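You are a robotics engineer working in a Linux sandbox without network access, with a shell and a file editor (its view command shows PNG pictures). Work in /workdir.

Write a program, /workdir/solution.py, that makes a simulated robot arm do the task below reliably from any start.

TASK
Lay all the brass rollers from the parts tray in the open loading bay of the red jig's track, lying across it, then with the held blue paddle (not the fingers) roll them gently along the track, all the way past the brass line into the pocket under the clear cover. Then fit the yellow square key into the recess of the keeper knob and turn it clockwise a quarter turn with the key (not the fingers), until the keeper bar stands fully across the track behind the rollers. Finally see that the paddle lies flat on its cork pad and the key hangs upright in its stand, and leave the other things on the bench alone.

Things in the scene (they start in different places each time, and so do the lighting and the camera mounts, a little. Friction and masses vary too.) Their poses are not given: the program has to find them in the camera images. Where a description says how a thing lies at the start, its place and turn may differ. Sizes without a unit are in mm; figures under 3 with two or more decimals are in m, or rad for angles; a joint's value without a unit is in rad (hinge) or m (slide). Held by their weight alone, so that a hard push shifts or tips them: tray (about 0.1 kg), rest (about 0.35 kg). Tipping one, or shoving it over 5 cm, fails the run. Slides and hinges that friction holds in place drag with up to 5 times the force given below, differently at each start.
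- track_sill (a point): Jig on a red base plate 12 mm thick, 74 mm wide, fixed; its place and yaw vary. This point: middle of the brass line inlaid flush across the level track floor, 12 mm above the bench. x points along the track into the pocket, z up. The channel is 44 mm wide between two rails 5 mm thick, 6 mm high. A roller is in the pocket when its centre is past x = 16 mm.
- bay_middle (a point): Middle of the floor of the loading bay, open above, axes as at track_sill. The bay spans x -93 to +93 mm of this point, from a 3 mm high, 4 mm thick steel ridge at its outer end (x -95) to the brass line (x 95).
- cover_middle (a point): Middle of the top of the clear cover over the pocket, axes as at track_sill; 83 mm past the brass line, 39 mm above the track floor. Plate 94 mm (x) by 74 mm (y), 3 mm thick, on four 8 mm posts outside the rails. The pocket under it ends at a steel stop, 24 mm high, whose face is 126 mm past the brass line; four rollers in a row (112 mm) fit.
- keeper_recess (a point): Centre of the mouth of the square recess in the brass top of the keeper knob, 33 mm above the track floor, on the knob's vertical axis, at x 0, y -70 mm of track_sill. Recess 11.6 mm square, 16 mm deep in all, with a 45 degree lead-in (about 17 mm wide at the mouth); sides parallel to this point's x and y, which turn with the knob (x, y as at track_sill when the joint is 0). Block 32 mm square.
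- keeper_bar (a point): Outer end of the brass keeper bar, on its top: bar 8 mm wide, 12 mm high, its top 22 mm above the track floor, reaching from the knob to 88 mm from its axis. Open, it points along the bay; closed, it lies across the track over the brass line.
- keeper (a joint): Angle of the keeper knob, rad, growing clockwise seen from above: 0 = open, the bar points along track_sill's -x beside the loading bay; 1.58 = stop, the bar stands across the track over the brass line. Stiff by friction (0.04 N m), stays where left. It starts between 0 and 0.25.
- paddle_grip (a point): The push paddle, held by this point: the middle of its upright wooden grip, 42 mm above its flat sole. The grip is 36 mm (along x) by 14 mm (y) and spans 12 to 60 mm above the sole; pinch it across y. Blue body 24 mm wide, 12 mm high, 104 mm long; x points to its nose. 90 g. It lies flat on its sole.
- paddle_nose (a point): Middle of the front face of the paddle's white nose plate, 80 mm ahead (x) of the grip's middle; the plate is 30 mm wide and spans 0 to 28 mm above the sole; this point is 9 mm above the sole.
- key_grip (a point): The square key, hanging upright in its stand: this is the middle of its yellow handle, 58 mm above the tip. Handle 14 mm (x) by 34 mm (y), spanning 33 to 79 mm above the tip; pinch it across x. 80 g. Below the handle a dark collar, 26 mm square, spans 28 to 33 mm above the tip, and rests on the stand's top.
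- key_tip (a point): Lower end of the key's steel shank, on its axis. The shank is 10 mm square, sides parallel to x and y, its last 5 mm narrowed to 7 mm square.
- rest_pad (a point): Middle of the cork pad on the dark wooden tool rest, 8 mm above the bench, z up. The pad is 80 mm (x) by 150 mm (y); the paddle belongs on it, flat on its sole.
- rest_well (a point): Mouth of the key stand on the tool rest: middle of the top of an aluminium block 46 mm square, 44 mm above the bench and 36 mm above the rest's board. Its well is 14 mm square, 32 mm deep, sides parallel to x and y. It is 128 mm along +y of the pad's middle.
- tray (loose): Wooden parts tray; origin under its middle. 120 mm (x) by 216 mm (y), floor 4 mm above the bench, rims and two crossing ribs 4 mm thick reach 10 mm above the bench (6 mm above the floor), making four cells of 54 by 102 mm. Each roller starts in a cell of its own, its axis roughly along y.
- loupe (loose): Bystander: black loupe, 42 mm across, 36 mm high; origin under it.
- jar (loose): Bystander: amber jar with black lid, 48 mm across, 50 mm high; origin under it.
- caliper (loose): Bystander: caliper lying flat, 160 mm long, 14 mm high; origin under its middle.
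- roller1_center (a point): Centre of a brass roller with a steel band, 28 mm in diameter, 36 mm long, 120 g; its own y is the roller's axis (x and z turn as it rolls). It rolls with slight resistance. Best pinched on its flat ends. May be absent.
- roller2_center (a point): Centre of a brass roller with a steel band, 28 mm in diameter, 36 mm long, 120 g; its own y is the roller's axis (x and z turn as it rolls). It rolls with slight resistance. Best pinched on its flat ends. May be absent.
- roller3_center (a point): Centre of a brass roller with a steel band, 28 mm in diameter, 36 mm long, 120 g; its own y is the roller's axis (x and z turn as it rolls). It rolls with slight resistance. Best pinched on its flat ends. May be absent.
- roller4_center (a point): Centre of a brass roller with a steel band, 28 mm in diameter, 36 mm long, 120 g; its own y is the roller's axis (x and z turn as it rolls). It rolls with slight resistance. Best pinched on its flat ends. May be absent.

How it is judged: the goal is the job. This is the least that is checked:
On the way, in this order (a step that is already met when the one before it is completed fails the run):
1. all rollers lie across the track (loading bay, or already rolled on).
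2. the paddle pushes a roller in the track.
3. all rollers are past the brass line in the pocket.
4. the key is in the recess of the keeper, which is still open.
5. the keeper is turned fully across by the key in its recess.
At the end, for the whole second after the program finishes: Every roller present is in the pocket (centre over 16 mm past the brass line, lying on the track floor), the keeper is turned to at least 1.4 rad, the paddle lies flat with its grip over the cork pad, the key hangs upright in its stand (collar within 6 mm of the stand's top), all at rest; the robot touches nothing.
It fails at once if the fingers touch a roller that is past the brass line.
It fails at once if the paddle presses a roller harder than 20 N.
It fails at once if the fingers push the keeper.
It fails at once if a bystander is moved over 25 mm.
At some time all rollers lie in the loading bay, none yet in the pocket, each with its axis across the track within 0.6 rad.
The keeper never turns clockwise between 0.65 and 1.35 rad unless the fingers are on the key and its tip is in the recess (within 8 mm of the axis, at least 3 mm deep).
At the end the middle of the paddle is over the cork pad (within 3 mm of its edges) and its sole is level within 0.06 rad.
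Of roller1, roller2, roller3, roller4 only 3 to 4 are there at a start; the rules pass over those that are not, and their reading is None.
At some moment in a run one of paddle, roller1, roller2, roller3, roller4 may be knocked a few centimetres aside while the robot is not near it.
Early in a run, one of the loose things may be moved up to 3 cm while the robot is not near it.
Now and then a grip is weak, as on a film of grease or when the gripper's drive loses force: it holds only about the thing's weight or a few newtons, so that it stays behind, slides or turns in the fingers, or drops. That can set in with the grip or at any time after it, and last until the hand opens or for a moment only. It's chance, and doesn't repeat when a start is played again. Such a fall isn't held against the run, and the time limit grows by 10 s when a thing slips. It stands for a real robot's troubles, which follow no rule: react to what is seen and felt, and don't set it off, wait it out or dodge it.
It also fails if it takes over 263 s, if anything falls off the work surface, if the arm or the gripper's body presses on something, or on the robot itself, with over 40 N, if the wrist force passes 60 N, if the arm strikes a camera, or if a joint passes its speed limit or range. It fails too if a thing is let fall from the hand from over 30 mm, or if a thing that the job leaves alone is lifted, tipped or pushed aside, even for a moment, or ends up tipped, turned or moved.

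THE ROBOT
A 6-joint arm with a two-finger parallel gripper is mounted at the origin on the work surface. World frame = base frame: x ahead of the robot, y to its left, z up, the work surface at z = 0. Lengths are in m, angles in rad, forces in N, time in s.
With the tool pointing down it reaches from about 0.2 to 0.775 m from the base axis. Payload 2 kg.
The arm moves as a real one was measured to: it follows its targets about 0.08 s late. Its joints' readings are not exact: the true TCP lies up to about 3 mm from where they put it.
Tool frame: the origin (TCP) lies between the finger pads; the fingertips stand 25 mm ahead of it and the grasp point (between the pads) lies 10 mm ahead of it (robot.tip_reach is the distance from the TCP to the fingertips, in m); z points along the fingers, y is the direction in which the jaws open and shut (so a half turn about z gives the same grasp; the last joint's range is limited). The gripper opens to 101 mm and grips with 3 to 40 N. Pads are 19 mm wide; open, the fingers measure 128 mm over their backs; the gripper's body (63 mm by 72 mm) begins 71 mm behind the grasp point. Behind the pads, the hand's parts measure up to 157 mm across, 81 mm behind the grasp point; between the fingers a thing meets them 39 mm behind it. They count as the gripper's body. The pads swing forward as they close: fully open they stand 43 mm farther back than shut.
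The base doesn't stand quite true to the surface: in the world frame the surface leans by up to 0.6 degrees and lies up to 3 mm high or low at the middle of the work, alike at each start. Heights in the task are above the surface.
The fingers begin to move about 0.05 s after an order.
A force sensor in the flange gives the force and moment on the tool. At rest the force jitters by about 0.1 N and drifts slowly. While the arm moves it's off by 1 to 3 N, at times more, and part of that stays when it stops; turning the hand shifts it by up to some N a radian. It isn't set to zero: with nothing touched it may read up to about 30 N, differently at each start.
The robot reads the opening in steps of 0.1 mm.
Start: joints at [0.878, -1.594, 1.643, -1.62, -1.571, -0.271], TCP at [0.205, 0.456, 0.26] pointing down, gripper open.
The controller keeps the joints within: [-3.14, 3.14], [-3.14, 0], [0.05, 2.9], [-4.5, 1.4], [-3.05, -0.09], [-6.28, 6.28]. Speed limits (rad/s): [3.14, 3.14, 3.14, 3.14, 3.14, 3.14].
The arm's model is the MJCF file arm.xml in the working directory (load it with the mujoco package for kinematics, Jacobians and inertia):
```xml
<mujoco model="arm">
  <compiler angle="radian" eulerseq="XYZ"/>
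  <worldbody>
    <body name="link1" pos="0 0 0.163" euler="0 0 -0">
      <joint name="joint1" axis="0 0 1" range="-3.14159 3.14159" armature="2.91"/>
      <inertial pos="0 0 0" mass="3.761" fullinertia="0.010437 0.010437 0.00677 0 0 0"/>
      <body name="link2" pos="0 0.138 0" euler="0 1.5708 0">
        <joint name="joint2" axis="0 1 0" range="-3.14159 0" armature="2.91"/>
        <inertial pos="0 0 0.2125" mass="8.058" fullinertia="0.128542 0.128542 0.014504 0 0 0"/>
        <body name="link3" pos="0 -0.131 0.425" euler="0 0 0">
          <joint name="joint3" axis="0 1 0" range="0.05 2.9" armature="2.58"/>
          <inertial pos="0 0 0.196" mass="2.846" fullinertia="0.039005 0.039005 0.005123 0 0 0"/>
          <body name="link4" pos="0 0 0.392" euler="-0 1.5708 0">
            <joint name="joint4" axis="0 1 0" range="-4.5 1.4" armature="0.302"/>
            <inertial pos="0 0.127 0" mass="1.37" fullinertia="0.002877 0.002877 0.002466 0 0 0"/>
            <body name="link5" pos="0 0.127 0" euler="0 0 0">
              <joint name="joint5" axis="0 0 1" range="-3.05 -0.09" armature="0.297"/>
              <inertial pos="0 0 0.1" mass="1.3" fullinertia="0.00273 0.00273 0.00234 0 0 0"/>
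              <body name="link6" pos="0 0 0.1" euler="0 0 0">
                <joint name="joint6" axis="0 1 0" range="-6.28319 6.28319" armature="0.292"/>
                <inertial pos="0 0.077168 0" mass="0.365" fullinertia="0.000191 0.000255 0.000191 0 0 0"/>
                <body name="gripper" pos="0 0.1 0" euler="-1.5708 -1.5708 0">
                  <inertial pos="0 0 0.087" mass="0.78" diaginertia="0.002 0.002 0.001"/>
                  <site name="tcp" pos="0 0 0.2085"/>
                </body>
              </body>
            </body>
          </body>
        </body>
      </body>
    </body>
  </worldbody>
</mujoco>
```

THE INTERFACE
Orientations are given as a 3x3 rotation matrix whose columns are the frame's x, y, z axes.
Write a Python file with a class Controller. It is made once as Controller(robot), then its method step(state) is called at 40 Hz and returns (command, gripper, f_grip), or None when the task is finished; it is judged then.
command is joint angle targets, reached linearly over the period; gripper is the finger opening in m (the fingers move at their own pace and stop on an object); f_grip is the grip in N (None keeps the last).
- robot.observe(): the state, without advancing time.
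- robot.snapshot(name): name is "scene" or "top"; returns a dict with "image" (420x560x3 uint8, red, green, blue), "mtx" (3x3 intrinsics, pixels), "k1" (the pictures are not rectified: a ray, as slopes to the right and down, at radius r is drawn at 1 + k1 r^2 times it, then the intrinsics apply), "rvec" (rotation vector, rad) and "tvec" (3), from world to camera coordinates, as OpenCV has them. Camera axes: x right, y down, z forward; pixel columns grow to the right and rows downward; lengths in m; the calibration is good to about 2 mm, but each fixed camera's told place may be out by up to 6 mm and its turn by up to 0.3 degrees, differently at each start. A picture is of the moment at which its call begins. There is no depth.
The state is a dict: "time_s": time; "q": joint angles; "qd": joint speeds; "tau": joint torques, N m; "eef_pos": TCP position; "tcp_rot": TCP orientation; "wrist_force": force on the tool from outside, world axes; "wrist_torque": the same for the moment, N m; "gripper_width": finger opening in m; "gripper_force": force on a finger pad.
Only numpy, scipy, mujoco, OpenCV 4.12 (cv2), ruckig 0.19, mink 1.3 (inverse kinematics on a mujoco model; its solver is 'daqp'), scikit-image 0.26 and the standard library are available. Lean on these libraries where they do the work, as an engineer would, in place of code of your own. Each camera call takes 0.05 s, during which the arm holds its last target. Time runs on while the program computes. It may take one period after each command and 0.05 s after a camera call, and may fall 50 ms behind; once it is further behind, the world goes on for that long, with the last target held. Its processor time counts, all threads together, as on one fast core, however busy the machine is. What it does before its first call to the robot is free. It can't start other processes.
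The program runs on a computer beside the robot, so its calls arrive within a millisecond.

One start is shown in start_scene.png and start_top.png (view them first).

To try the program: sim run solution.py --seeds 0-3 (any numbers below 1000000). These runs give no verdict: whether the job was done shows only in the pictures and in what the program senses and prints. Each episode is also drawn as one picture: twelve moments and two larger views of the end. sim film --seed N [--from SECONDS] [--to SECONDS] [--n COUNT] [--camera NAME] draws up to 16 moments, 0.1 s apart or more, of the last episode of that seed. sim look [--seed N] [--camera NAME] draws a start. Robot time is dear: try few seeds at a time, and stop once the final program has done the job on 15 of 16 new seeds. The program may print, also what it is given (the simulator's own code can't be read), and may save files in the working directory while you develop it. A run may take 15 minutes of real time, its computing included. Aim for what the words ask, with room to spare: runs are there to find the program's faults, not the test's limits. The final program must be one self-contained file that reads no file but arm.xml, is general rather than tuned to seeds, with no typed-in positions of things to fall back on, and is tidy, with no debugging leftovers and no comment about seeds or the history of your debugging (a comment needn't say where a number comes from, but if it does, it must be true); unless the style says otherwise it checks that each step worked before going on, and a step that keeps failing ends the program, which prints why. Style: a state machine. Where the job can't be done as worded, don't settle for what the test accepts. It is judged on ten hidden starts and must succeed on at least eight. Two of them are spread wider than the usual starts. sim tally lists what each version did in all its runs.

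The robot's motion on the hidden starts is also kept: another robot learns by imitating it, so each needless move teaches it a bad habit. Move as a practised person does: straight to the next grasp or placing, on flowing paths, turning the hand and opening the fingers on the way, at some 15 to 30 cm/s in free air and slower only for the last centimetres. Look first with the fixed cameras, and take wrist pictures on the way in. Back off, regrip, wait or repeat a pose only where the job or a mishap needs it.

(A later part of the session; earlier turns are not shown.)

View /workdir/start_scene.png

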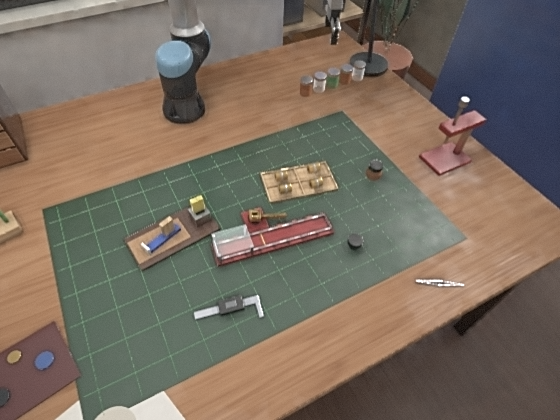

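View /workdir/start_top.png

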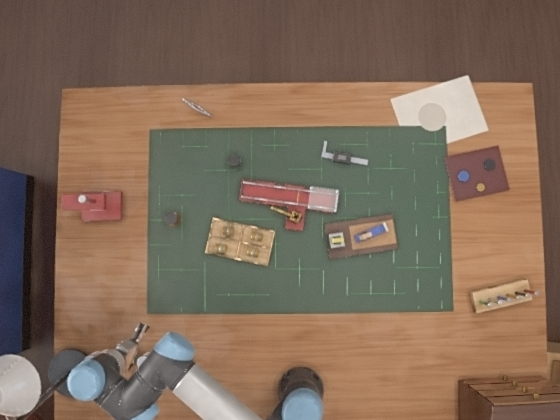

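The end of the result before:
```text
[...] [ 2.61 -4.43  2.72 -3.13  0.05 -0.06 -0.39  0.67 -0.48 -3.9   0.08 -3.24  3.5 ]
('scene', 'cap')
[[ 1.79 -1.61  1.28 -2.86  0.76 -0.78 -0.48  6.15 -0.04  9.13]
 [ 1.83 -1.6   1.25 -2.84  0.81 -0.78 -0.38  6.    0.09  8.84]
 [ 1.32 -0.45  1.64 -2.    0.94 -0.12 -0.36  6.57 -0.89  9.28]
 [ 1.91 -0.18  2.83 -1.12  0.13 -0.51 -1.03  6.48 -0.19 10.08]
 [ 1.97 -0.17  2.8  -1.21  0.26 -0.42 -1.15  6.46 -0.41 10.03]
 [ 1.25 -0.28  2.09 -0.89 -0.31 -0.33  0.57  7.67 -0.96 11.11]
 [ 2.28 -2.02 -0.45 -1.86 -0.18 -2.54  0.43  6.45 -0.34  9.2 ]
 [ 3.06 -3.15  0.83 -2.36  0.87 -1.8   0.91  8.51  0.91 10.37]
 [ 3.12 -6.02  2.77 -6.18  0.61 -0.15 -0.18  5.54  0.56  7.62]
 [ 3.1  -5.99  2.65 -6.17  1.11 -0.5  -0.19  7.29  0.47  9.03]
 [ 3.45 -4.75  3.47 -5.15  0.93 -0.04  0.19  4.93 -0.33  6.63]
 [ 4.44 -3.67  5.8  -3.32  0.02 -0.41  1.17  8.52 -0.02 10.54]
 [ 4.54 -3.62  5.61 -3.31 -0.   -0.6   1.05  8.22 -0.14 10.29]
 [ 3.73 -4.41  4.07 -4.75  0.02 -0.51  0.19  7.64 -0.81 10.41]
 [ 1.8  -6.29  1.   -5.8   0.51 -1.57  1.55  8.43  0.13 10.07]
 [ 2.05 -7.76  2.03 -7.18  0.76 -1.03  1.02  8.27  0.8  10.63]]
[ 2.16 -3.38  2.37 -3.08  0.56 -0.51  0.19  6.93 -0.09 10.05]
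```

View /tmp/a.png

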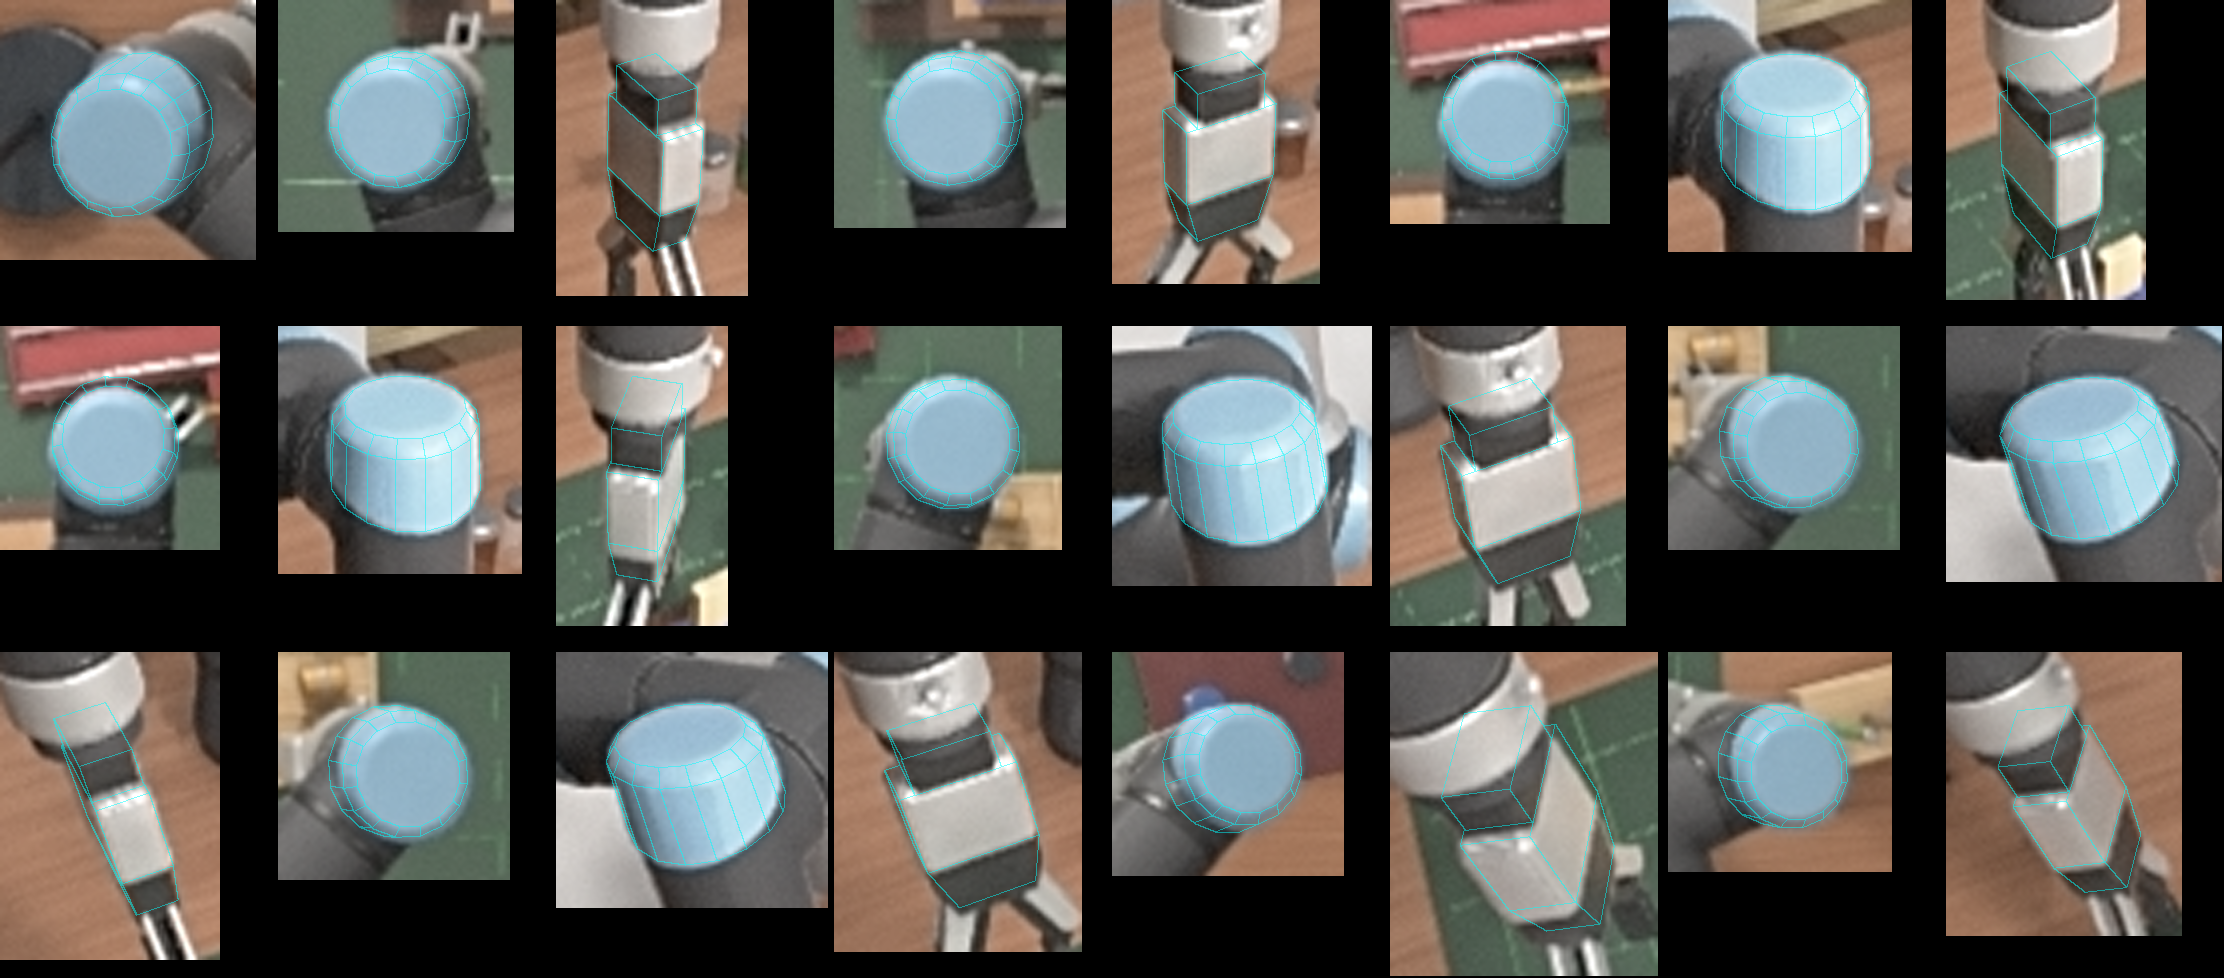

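```bash
cd /workdir; export OMP_NUM_THREADS=1 OPENBLAS_NUM_THREADS=1; cat > dev/t4.py <<'E'
from util import *; from vis import *
from t1 import TRAY
D=caps();init=pickle.load(open('data/init2.pkl','rb'));ims=[]
for d,o in list(zip(D,init))[:12]:
    for n in ('top','scene'):
        v=View(Camera(d[n][0]),d[n][0]['image']);T=o['tray']
        if abs(heading(T))>2:T=T@pose(yaw=np.pi)
        p,c=fit([v],lambda p:[(TRAY,nudged(T,*p))],[.0015,.0015,.012],(3,3,1.5,1.5,0,0));T=nudged(T,*p)
        im=ortho(v.camera,d[n][0]['image'],T@pose(yaw=-np.pi/2),(-.115,.115),(-.07,.07),z=.024,res=.0008)
        f=im.astype(np.float32);g=lambda x:np.dstack([x]*3)
        ims+=[im,g(f[...,2]*1.6),g((f[...,0]-f[...,2]*1.4)*2.5+50)]
grid(ims,6,'/tmp/a.png')
E
python dev/t4.py
```

View /tmp/a.png

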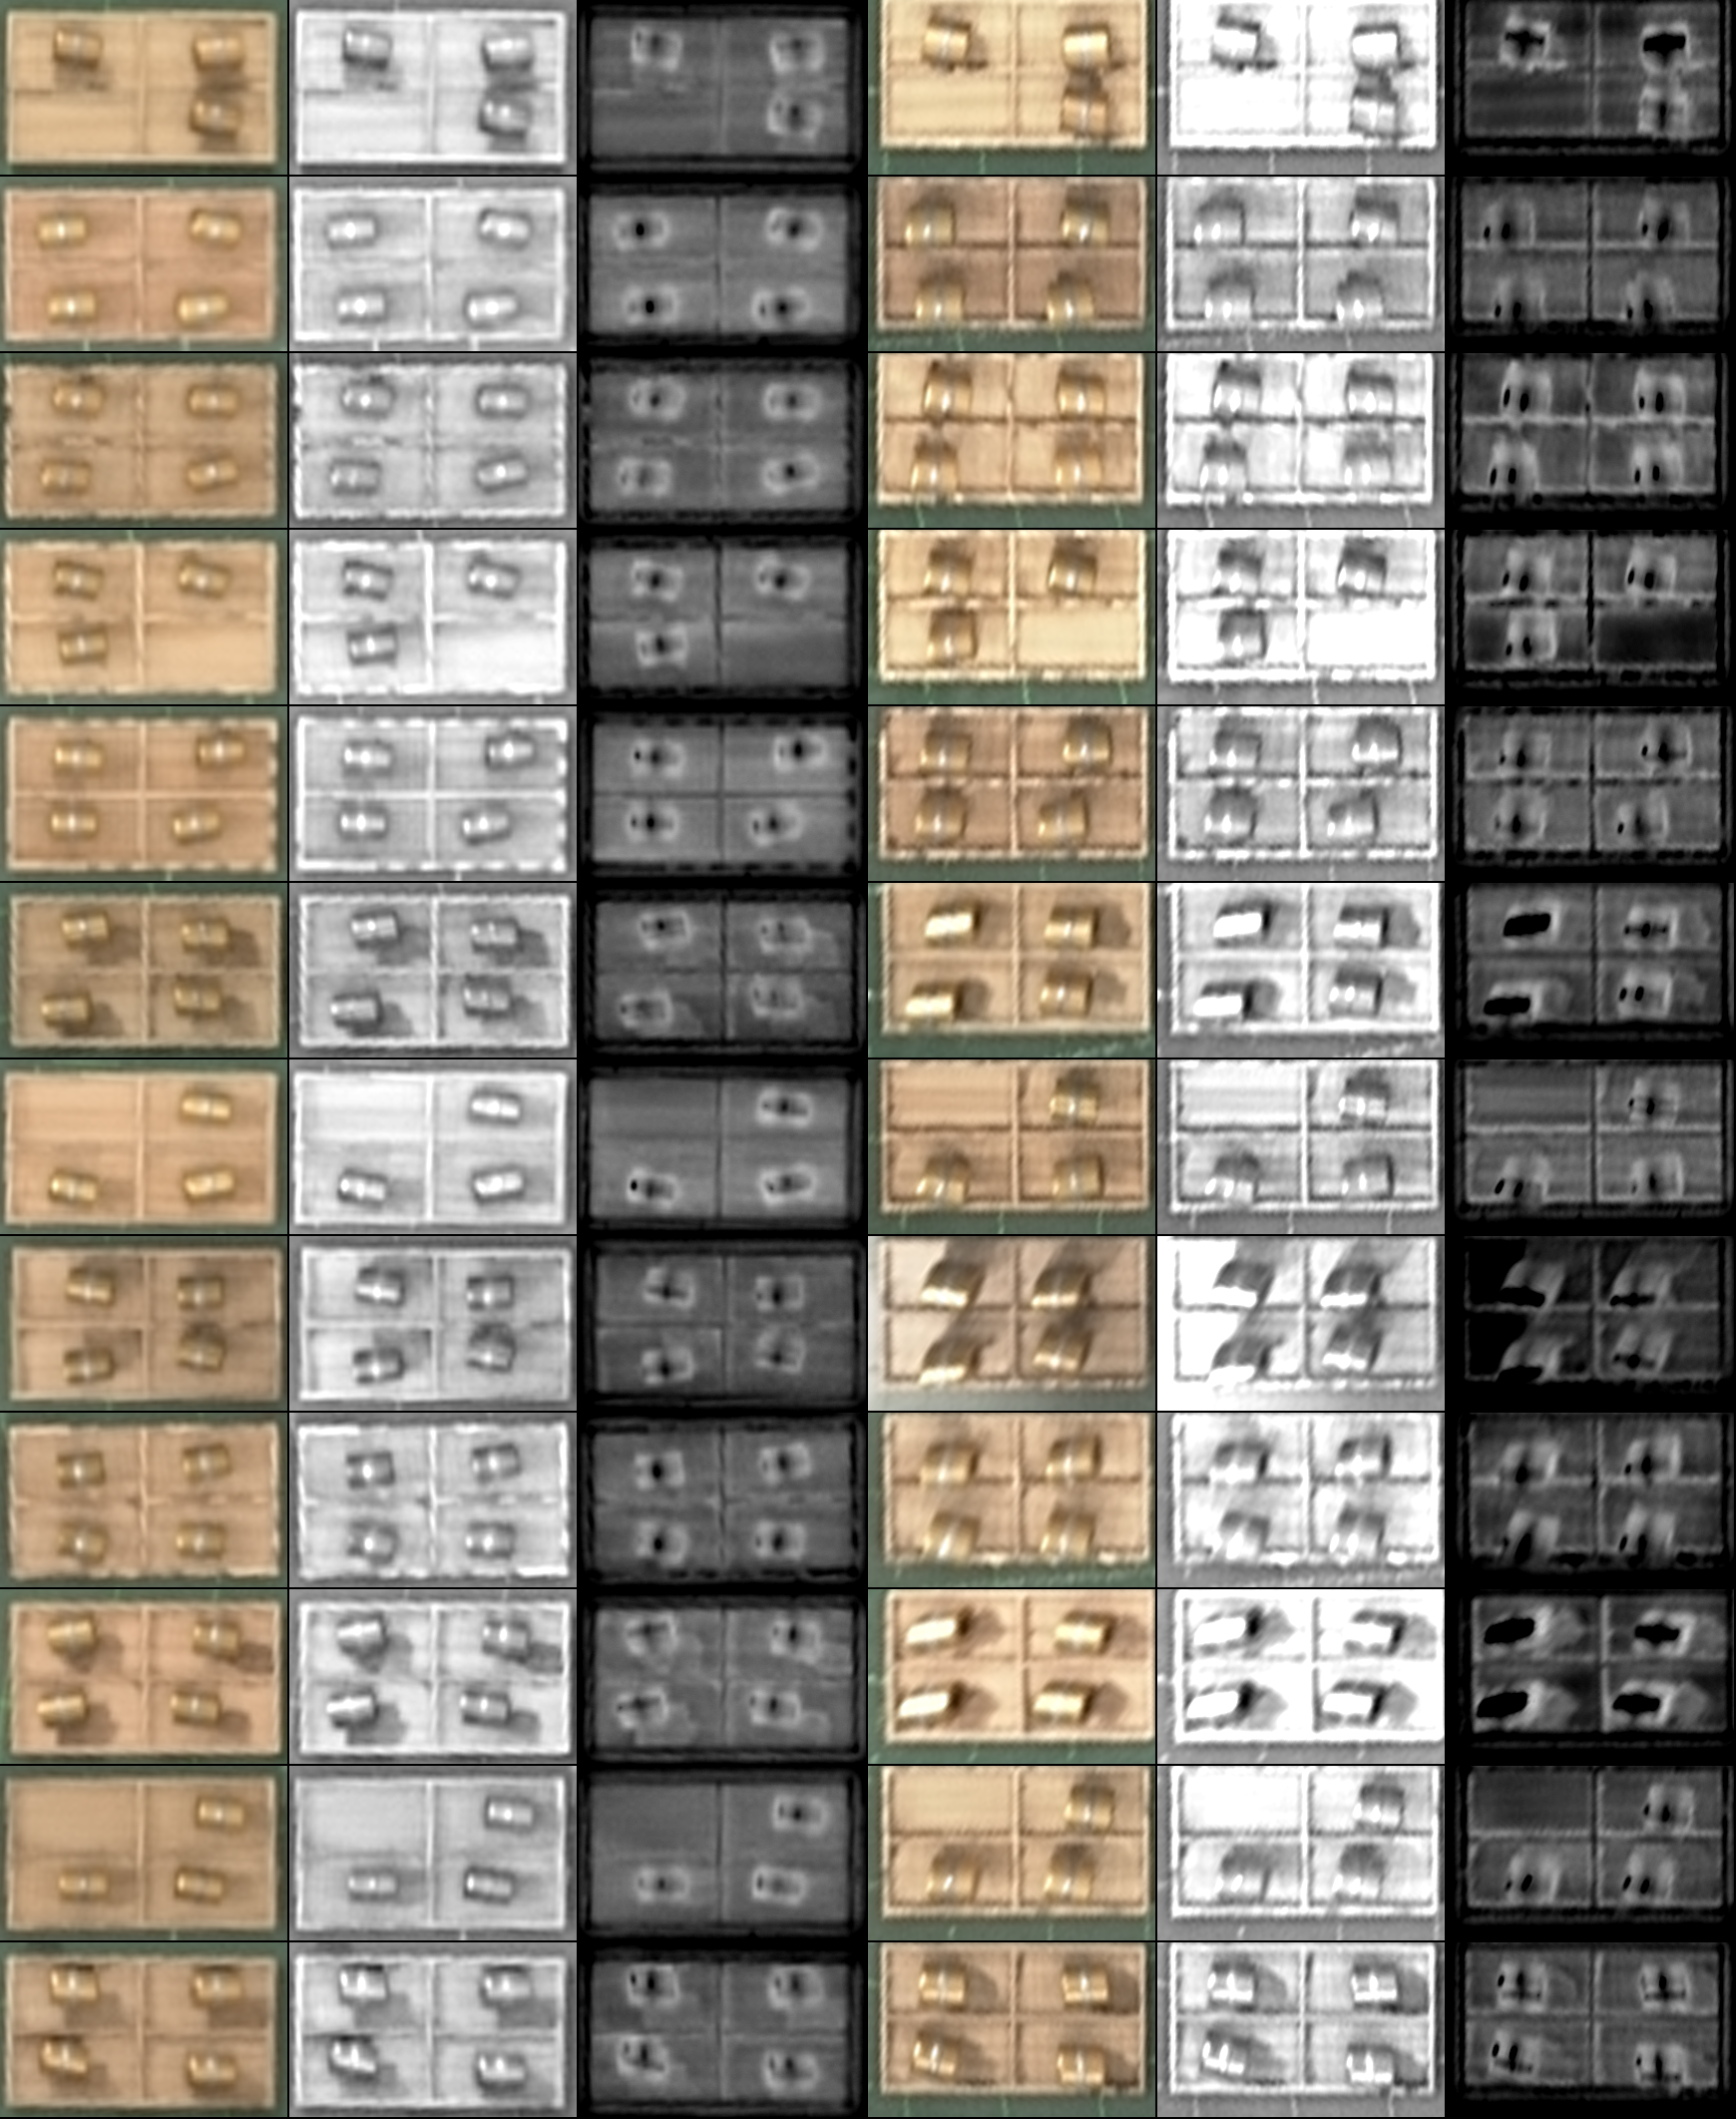

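```bash
cd /workdir; export OMP_NUM_THREADS=1 OPENBLAS_NUM_THREADS=1; cat > dev/t5.py <<'E'
from util import *; from vis import *
from t1 import TRAY
def roller(b=3):
    band=cone(14.1,14.1,-b,b,STEEL,1,12,(0,2,1));band.faces=band.faces[2:]
    return Shape(cone(14,14,-18,18,BRASS,0,12,(0,2,1)),band)
RO=roller()
res=.003
def kernel(yaw):
    g=np.arange(-9,10)*res*1e3;X,Y=np.meshgrid(g,g);a=np.abs(X*np.cos(yaw)+Y*np.sin(yaw));l=np.abs(-X*np.sin(yaw)+Y*np.cos(yaw))
    sg=lambda d:1/(1+np.exp(d/1.3))
    body=sg(a-14)*sg(l-18);around=sg(a-20)*sg(l-24)*(1-body);band=np.exp(-(l/4)**2-(a/9)**2)
    ring=body*(1-np.exp(-(l/9)**2-(a/7)**2))*(1-band)
    return (ring/ring.sum()-.5*around/around.sum()-.5*band/band.sum()).astype(np.float32)
YA=np.arange(12)*np.pi/12;K=[kernel(y) for y in YA]
D=caps();init=pickle.load(open('data/init2.pkl','rb'));ims=[];pat=[];dif=[]
for d,o in list(zip(D,init)):
    vs=[View(Camera(d[n][0]),d[n][0]['image']) for n in ('top',)];v=vs[0];img=d['top'][0]['image']
    X,Y=np.meshgrid(np.arange(.25,.85,res),np.arange(-.5,.5,res))
    uv=v.camera.project(np.dstack([X,Y,X*0+.022])).astype(np.float32)
    t=time.time()
    F=cv2.remap(img.astype(np.float32)@np.float32([.5,.5,-1.25]),uv,None,1)
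    S=np.array([cv2.filter2D(F,-1,k) for k in K]);s=S.max(0)
    pk=np.argwhere((s==cv2.dilate(s,np.ones((9,9))))&(s>6));pk=sorted(pk.tolist(),key=lambda p:-s[p[0],p[1]])
    t=time.time()-t
    a=[];b=[]
    for i,j in pk:
        T=pose(X[i,j],Y[i,j],.018,YA[S[:,i,j].argmax()])
        l=apply(inverse(o['tray']),T[:3,3])
        if abs(l[0])<.055 and abs(l[1])<.1:
            a.append(round(float(s[i,j])))
            p,c=fit(vs,lambda p:[(RO,nudged(T,*p))],[.0015,.0015,.1],(0,)*5);T2=nudged(T,*p)
            dif.append(p*[1e3,1e3,1]);ims.append(overlay(v.camera,img,[(RO,T2)],6,6));pat.append(ortho(v.camera,img,T2,(-.03,.03),(-.03,.03),.004,.0002))
        else: b.append(round(float(s[i,j])))
    print(a,b,round(t,3))
print(np.std(dif,0),np.mean(dif,0))
m=np.mean(pat,0);cv2.imwrite('/tmp/b.png',np.hstack([m[...,::-1],np.dstack([(m@[.5,.5,-1.25])*4]*3)]))
grid(ims,14,'/tmp/a.png')
E
python dev/t5.py
```

View /tmp/a.png

View /tmp/b.png

```text
[9, 8, 7] [17, 17, 17, 16, 16, 16, 15, 15, 15, 12, 12, 11, 11, 10, 10, 10, 10, 9, 9, 9, 9, 9, 8, 8, 8, 8, 7, 7, 7, 7, 7, 7, 6, 6, 6] 0.033
[13, 12, 10, 10] [17, 16, 13, 12, 12, 12, 11, 10, 10, 10, 10, 10, 10, 10, 9, 9, 9, 9, 9, 9, 9, 8, 7, 7, 7, 7, 7, 6, 6, 6] 0.028
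[10, 9, 9, 8] [14, 13, 11, 10, 9, 9, 9, 9, 9, 9, 8, 8, 8, 8, 7, 7, 7, 7, 7, 7, 6, 6] 0.027
[10, 10, 10] [15, 13, 11, 10, 10, 10, 10, 10, 9, 9, 8, 8, 8, 8, 8, 8, 8, 8, 8, 8, 8, 8, 7, 7, 7, 7, 7, 7, 7, 6, 6, 6, 6] 0.025
[12, 10, 9, 9] [16, 13, 13, 12, 12, 11, 11, 10, 10, 9, 9, 9, 8, 8, 8, 8, 8, 8, 8, 8, 8, 7, 7, 7, 7, 7, 6, 6] 0.027
[9, 7, 7, 7] [15, 12, 10, 9, 9, 9, 8, 8, 8, 8, 8, 8, 7, 7, 7, 7, 7, 7, 7, 7, 7, 7, 6, 6] 0.029
[10, 9, 9] [19, 17, 12, 12, 10, 10, 10, 10, 10, 9, 9, 9, 9, 9, 9, 9, 8, 8, 8, 8, 7, 7, 7, 6, 6] 0.029
[10, 9, 9, 8] [13, 13, 10, 9, 9, 9, 9, 8, 8, 8, 8, 7, 7, 7, 7, 7, 6] 0.026
[12, 12, 11, 10] [18, 17, 15, 11, 11, 11, 11, 10, 9, 9, 9, 8, 8, 8, 8, 8, 8, 7, 7, 7, 7, 7, 7, 6] 0.027
[10, 9, 9, 9] [14, 11, 11, 11, 9, 8, 8, 8, 8, 7, 7, 7, 7, 7, 7, 7, 7, 6, 6, 6, 6] 0.026
[8, 8, 7] [13, 13, 10, 9, 9, 9, 9, 9, 8, 8, 8, 8, 8, 7, 7, 7, 7, 6, 6, 6] 0.027
[10, 9, 8, 8] [16, 13, 12, 12, 11, 11, 11, 11, 11, 10, 10, 10, 10, 10, 10, 9, 9, 9, 9, 8, 8, 8, 7, 6, 6, 6] 0.026
[12, 11, 10, 10] [14, 14, 13, 13, 12, 11, 10, 9, 9, 9, 9, 9, 8, 8, 8, 8, 7, 7, 7, 7, 7, 7, 7, 7, 6, 6, 6] 0.026
[9, 9, 8] [15, 14, 11, 11, 10, 10, 9, 9, 8, 8, 8, 8, 8, 8, 7, 7, 6, 6, 6, 6, 6] 0.026
[8, 8] [15, 14, 11, 11, 10, 10, 10, 9, 9, 9, 9, 9, 9, 9, 8, 8, 8, 7, 6, 6, 6] 0.026
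[9, 8, 8] [13, 13, 11, 10, 10, 9, 9, 9, 9, 9, 8, 8, 8, 7, 7, 7, 7, 7, 7, 7, 7, 6, 6, 6] 0.029
[7, 7, 7] [13, 11, 10, 9, 9, 9, 9, 8, 8, 8, 8, 8, 7, 7, 7, 7, 7, 7, 7, 6, 6, 6] 0.025
[9, 8, 7] [15, 15, 11, 9, 9, 9, 9, 9, 9, 8, 8, 8, 8, 8, 7, 7, 7, 7, 7, 7, 7] 0.025
[8, 7, 6] [15, 13, 12, 11, 10, 9, 9, 9, 9, 8, 8, 7, 7, 7, 7, 7, 6, 6, 6, 6, 6, 6] 0.025
[10, 10, 9] [13, 12, 12, 11, 10, 9, 8, 8, 8, 8, 8, 8, 7, 7, 7, 7, 7, 7, 6, 6] 0.026
[8, 7, 6] [16, 15, 12, 12, 10, 9, 9, 9, 9, 9, 8, 8, 8, 8, 7, 7, 7, 7, 7, 7, 7, 6] 0.025
[9, 9, 8] [14, 14, 10, 8, 8, 7, 7, 7, 7, 7, 6, 6, 6, 6] 0.027
[10, 10, 10, 8] [15, 12, 12, 11, 11, 10, 10, 10, 10, 10, 10, 9, 9, 9, 9, 9, 9, 8, 8, 8, 7, 7, 6, 6, 6] 0.028
[10, 10, 9] [18, 18, 12, 12, 10, 10, 10, 10, 10, 10, 10, 9, 9, 9, 9, 9, 9, 9, 8, 8, 8, 8, 8, 8, 8, 6] 0.025
[2.   1.11 0.08] [ 0.08 -0.03 -0.02]
[ WARN:0@2.144] global loadsave.cpp:1063 imwrite_ Unsupported depth image for selected encoder is fallbacked to CV_8U.
```

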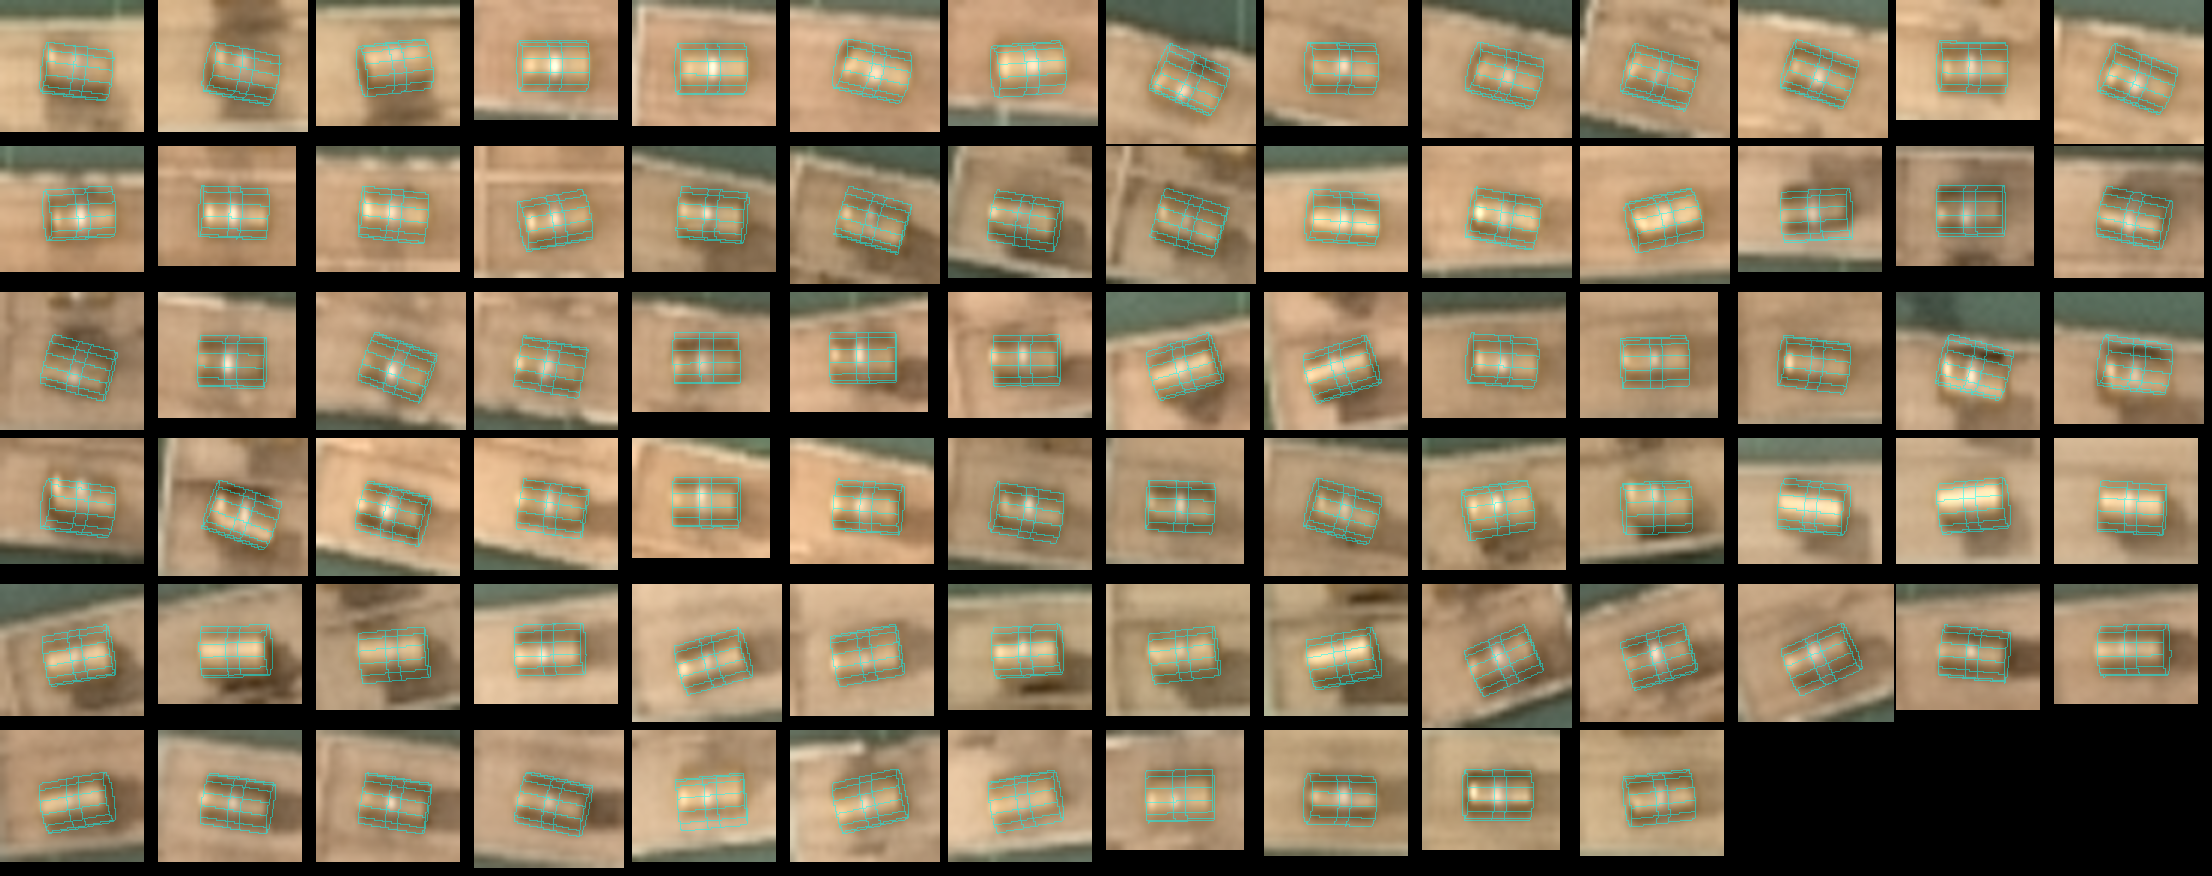

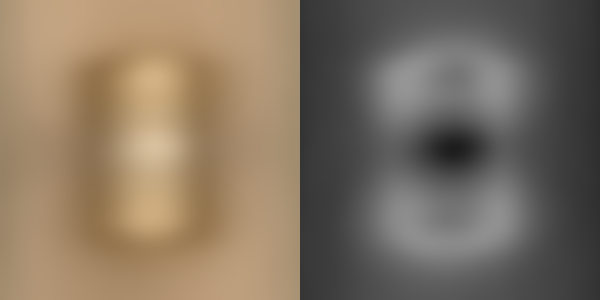

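```bash
cd /workdir; export OMP_NUM_THREADS=1 OPENBLAS_NUM_THREADS=1; cat > dev/t6.py <<'E'
from util import *; from vis import *
D=caps();init=pickle.load(open('data/init2.pkl','rb'));ims=[]
for d,o in zip(D,init):
    c=Camera(d['top'][0]);im=ortho(c,d['top'][0]['image'],o['jig'],(-.36,-.15),(-.1,.1),.02,.001)
    y=luma_chroma(im);g=np.dstack([y[...,1]*8+128]*3)
    cv2.rectangle(im,(86,88),(196,112),(255,255,0),1);ims.append(np.hstack([im,g]))
grid(ims,4,'/tmp/a.png')
E
python dev/t6.py
```

View /tmp/a.png

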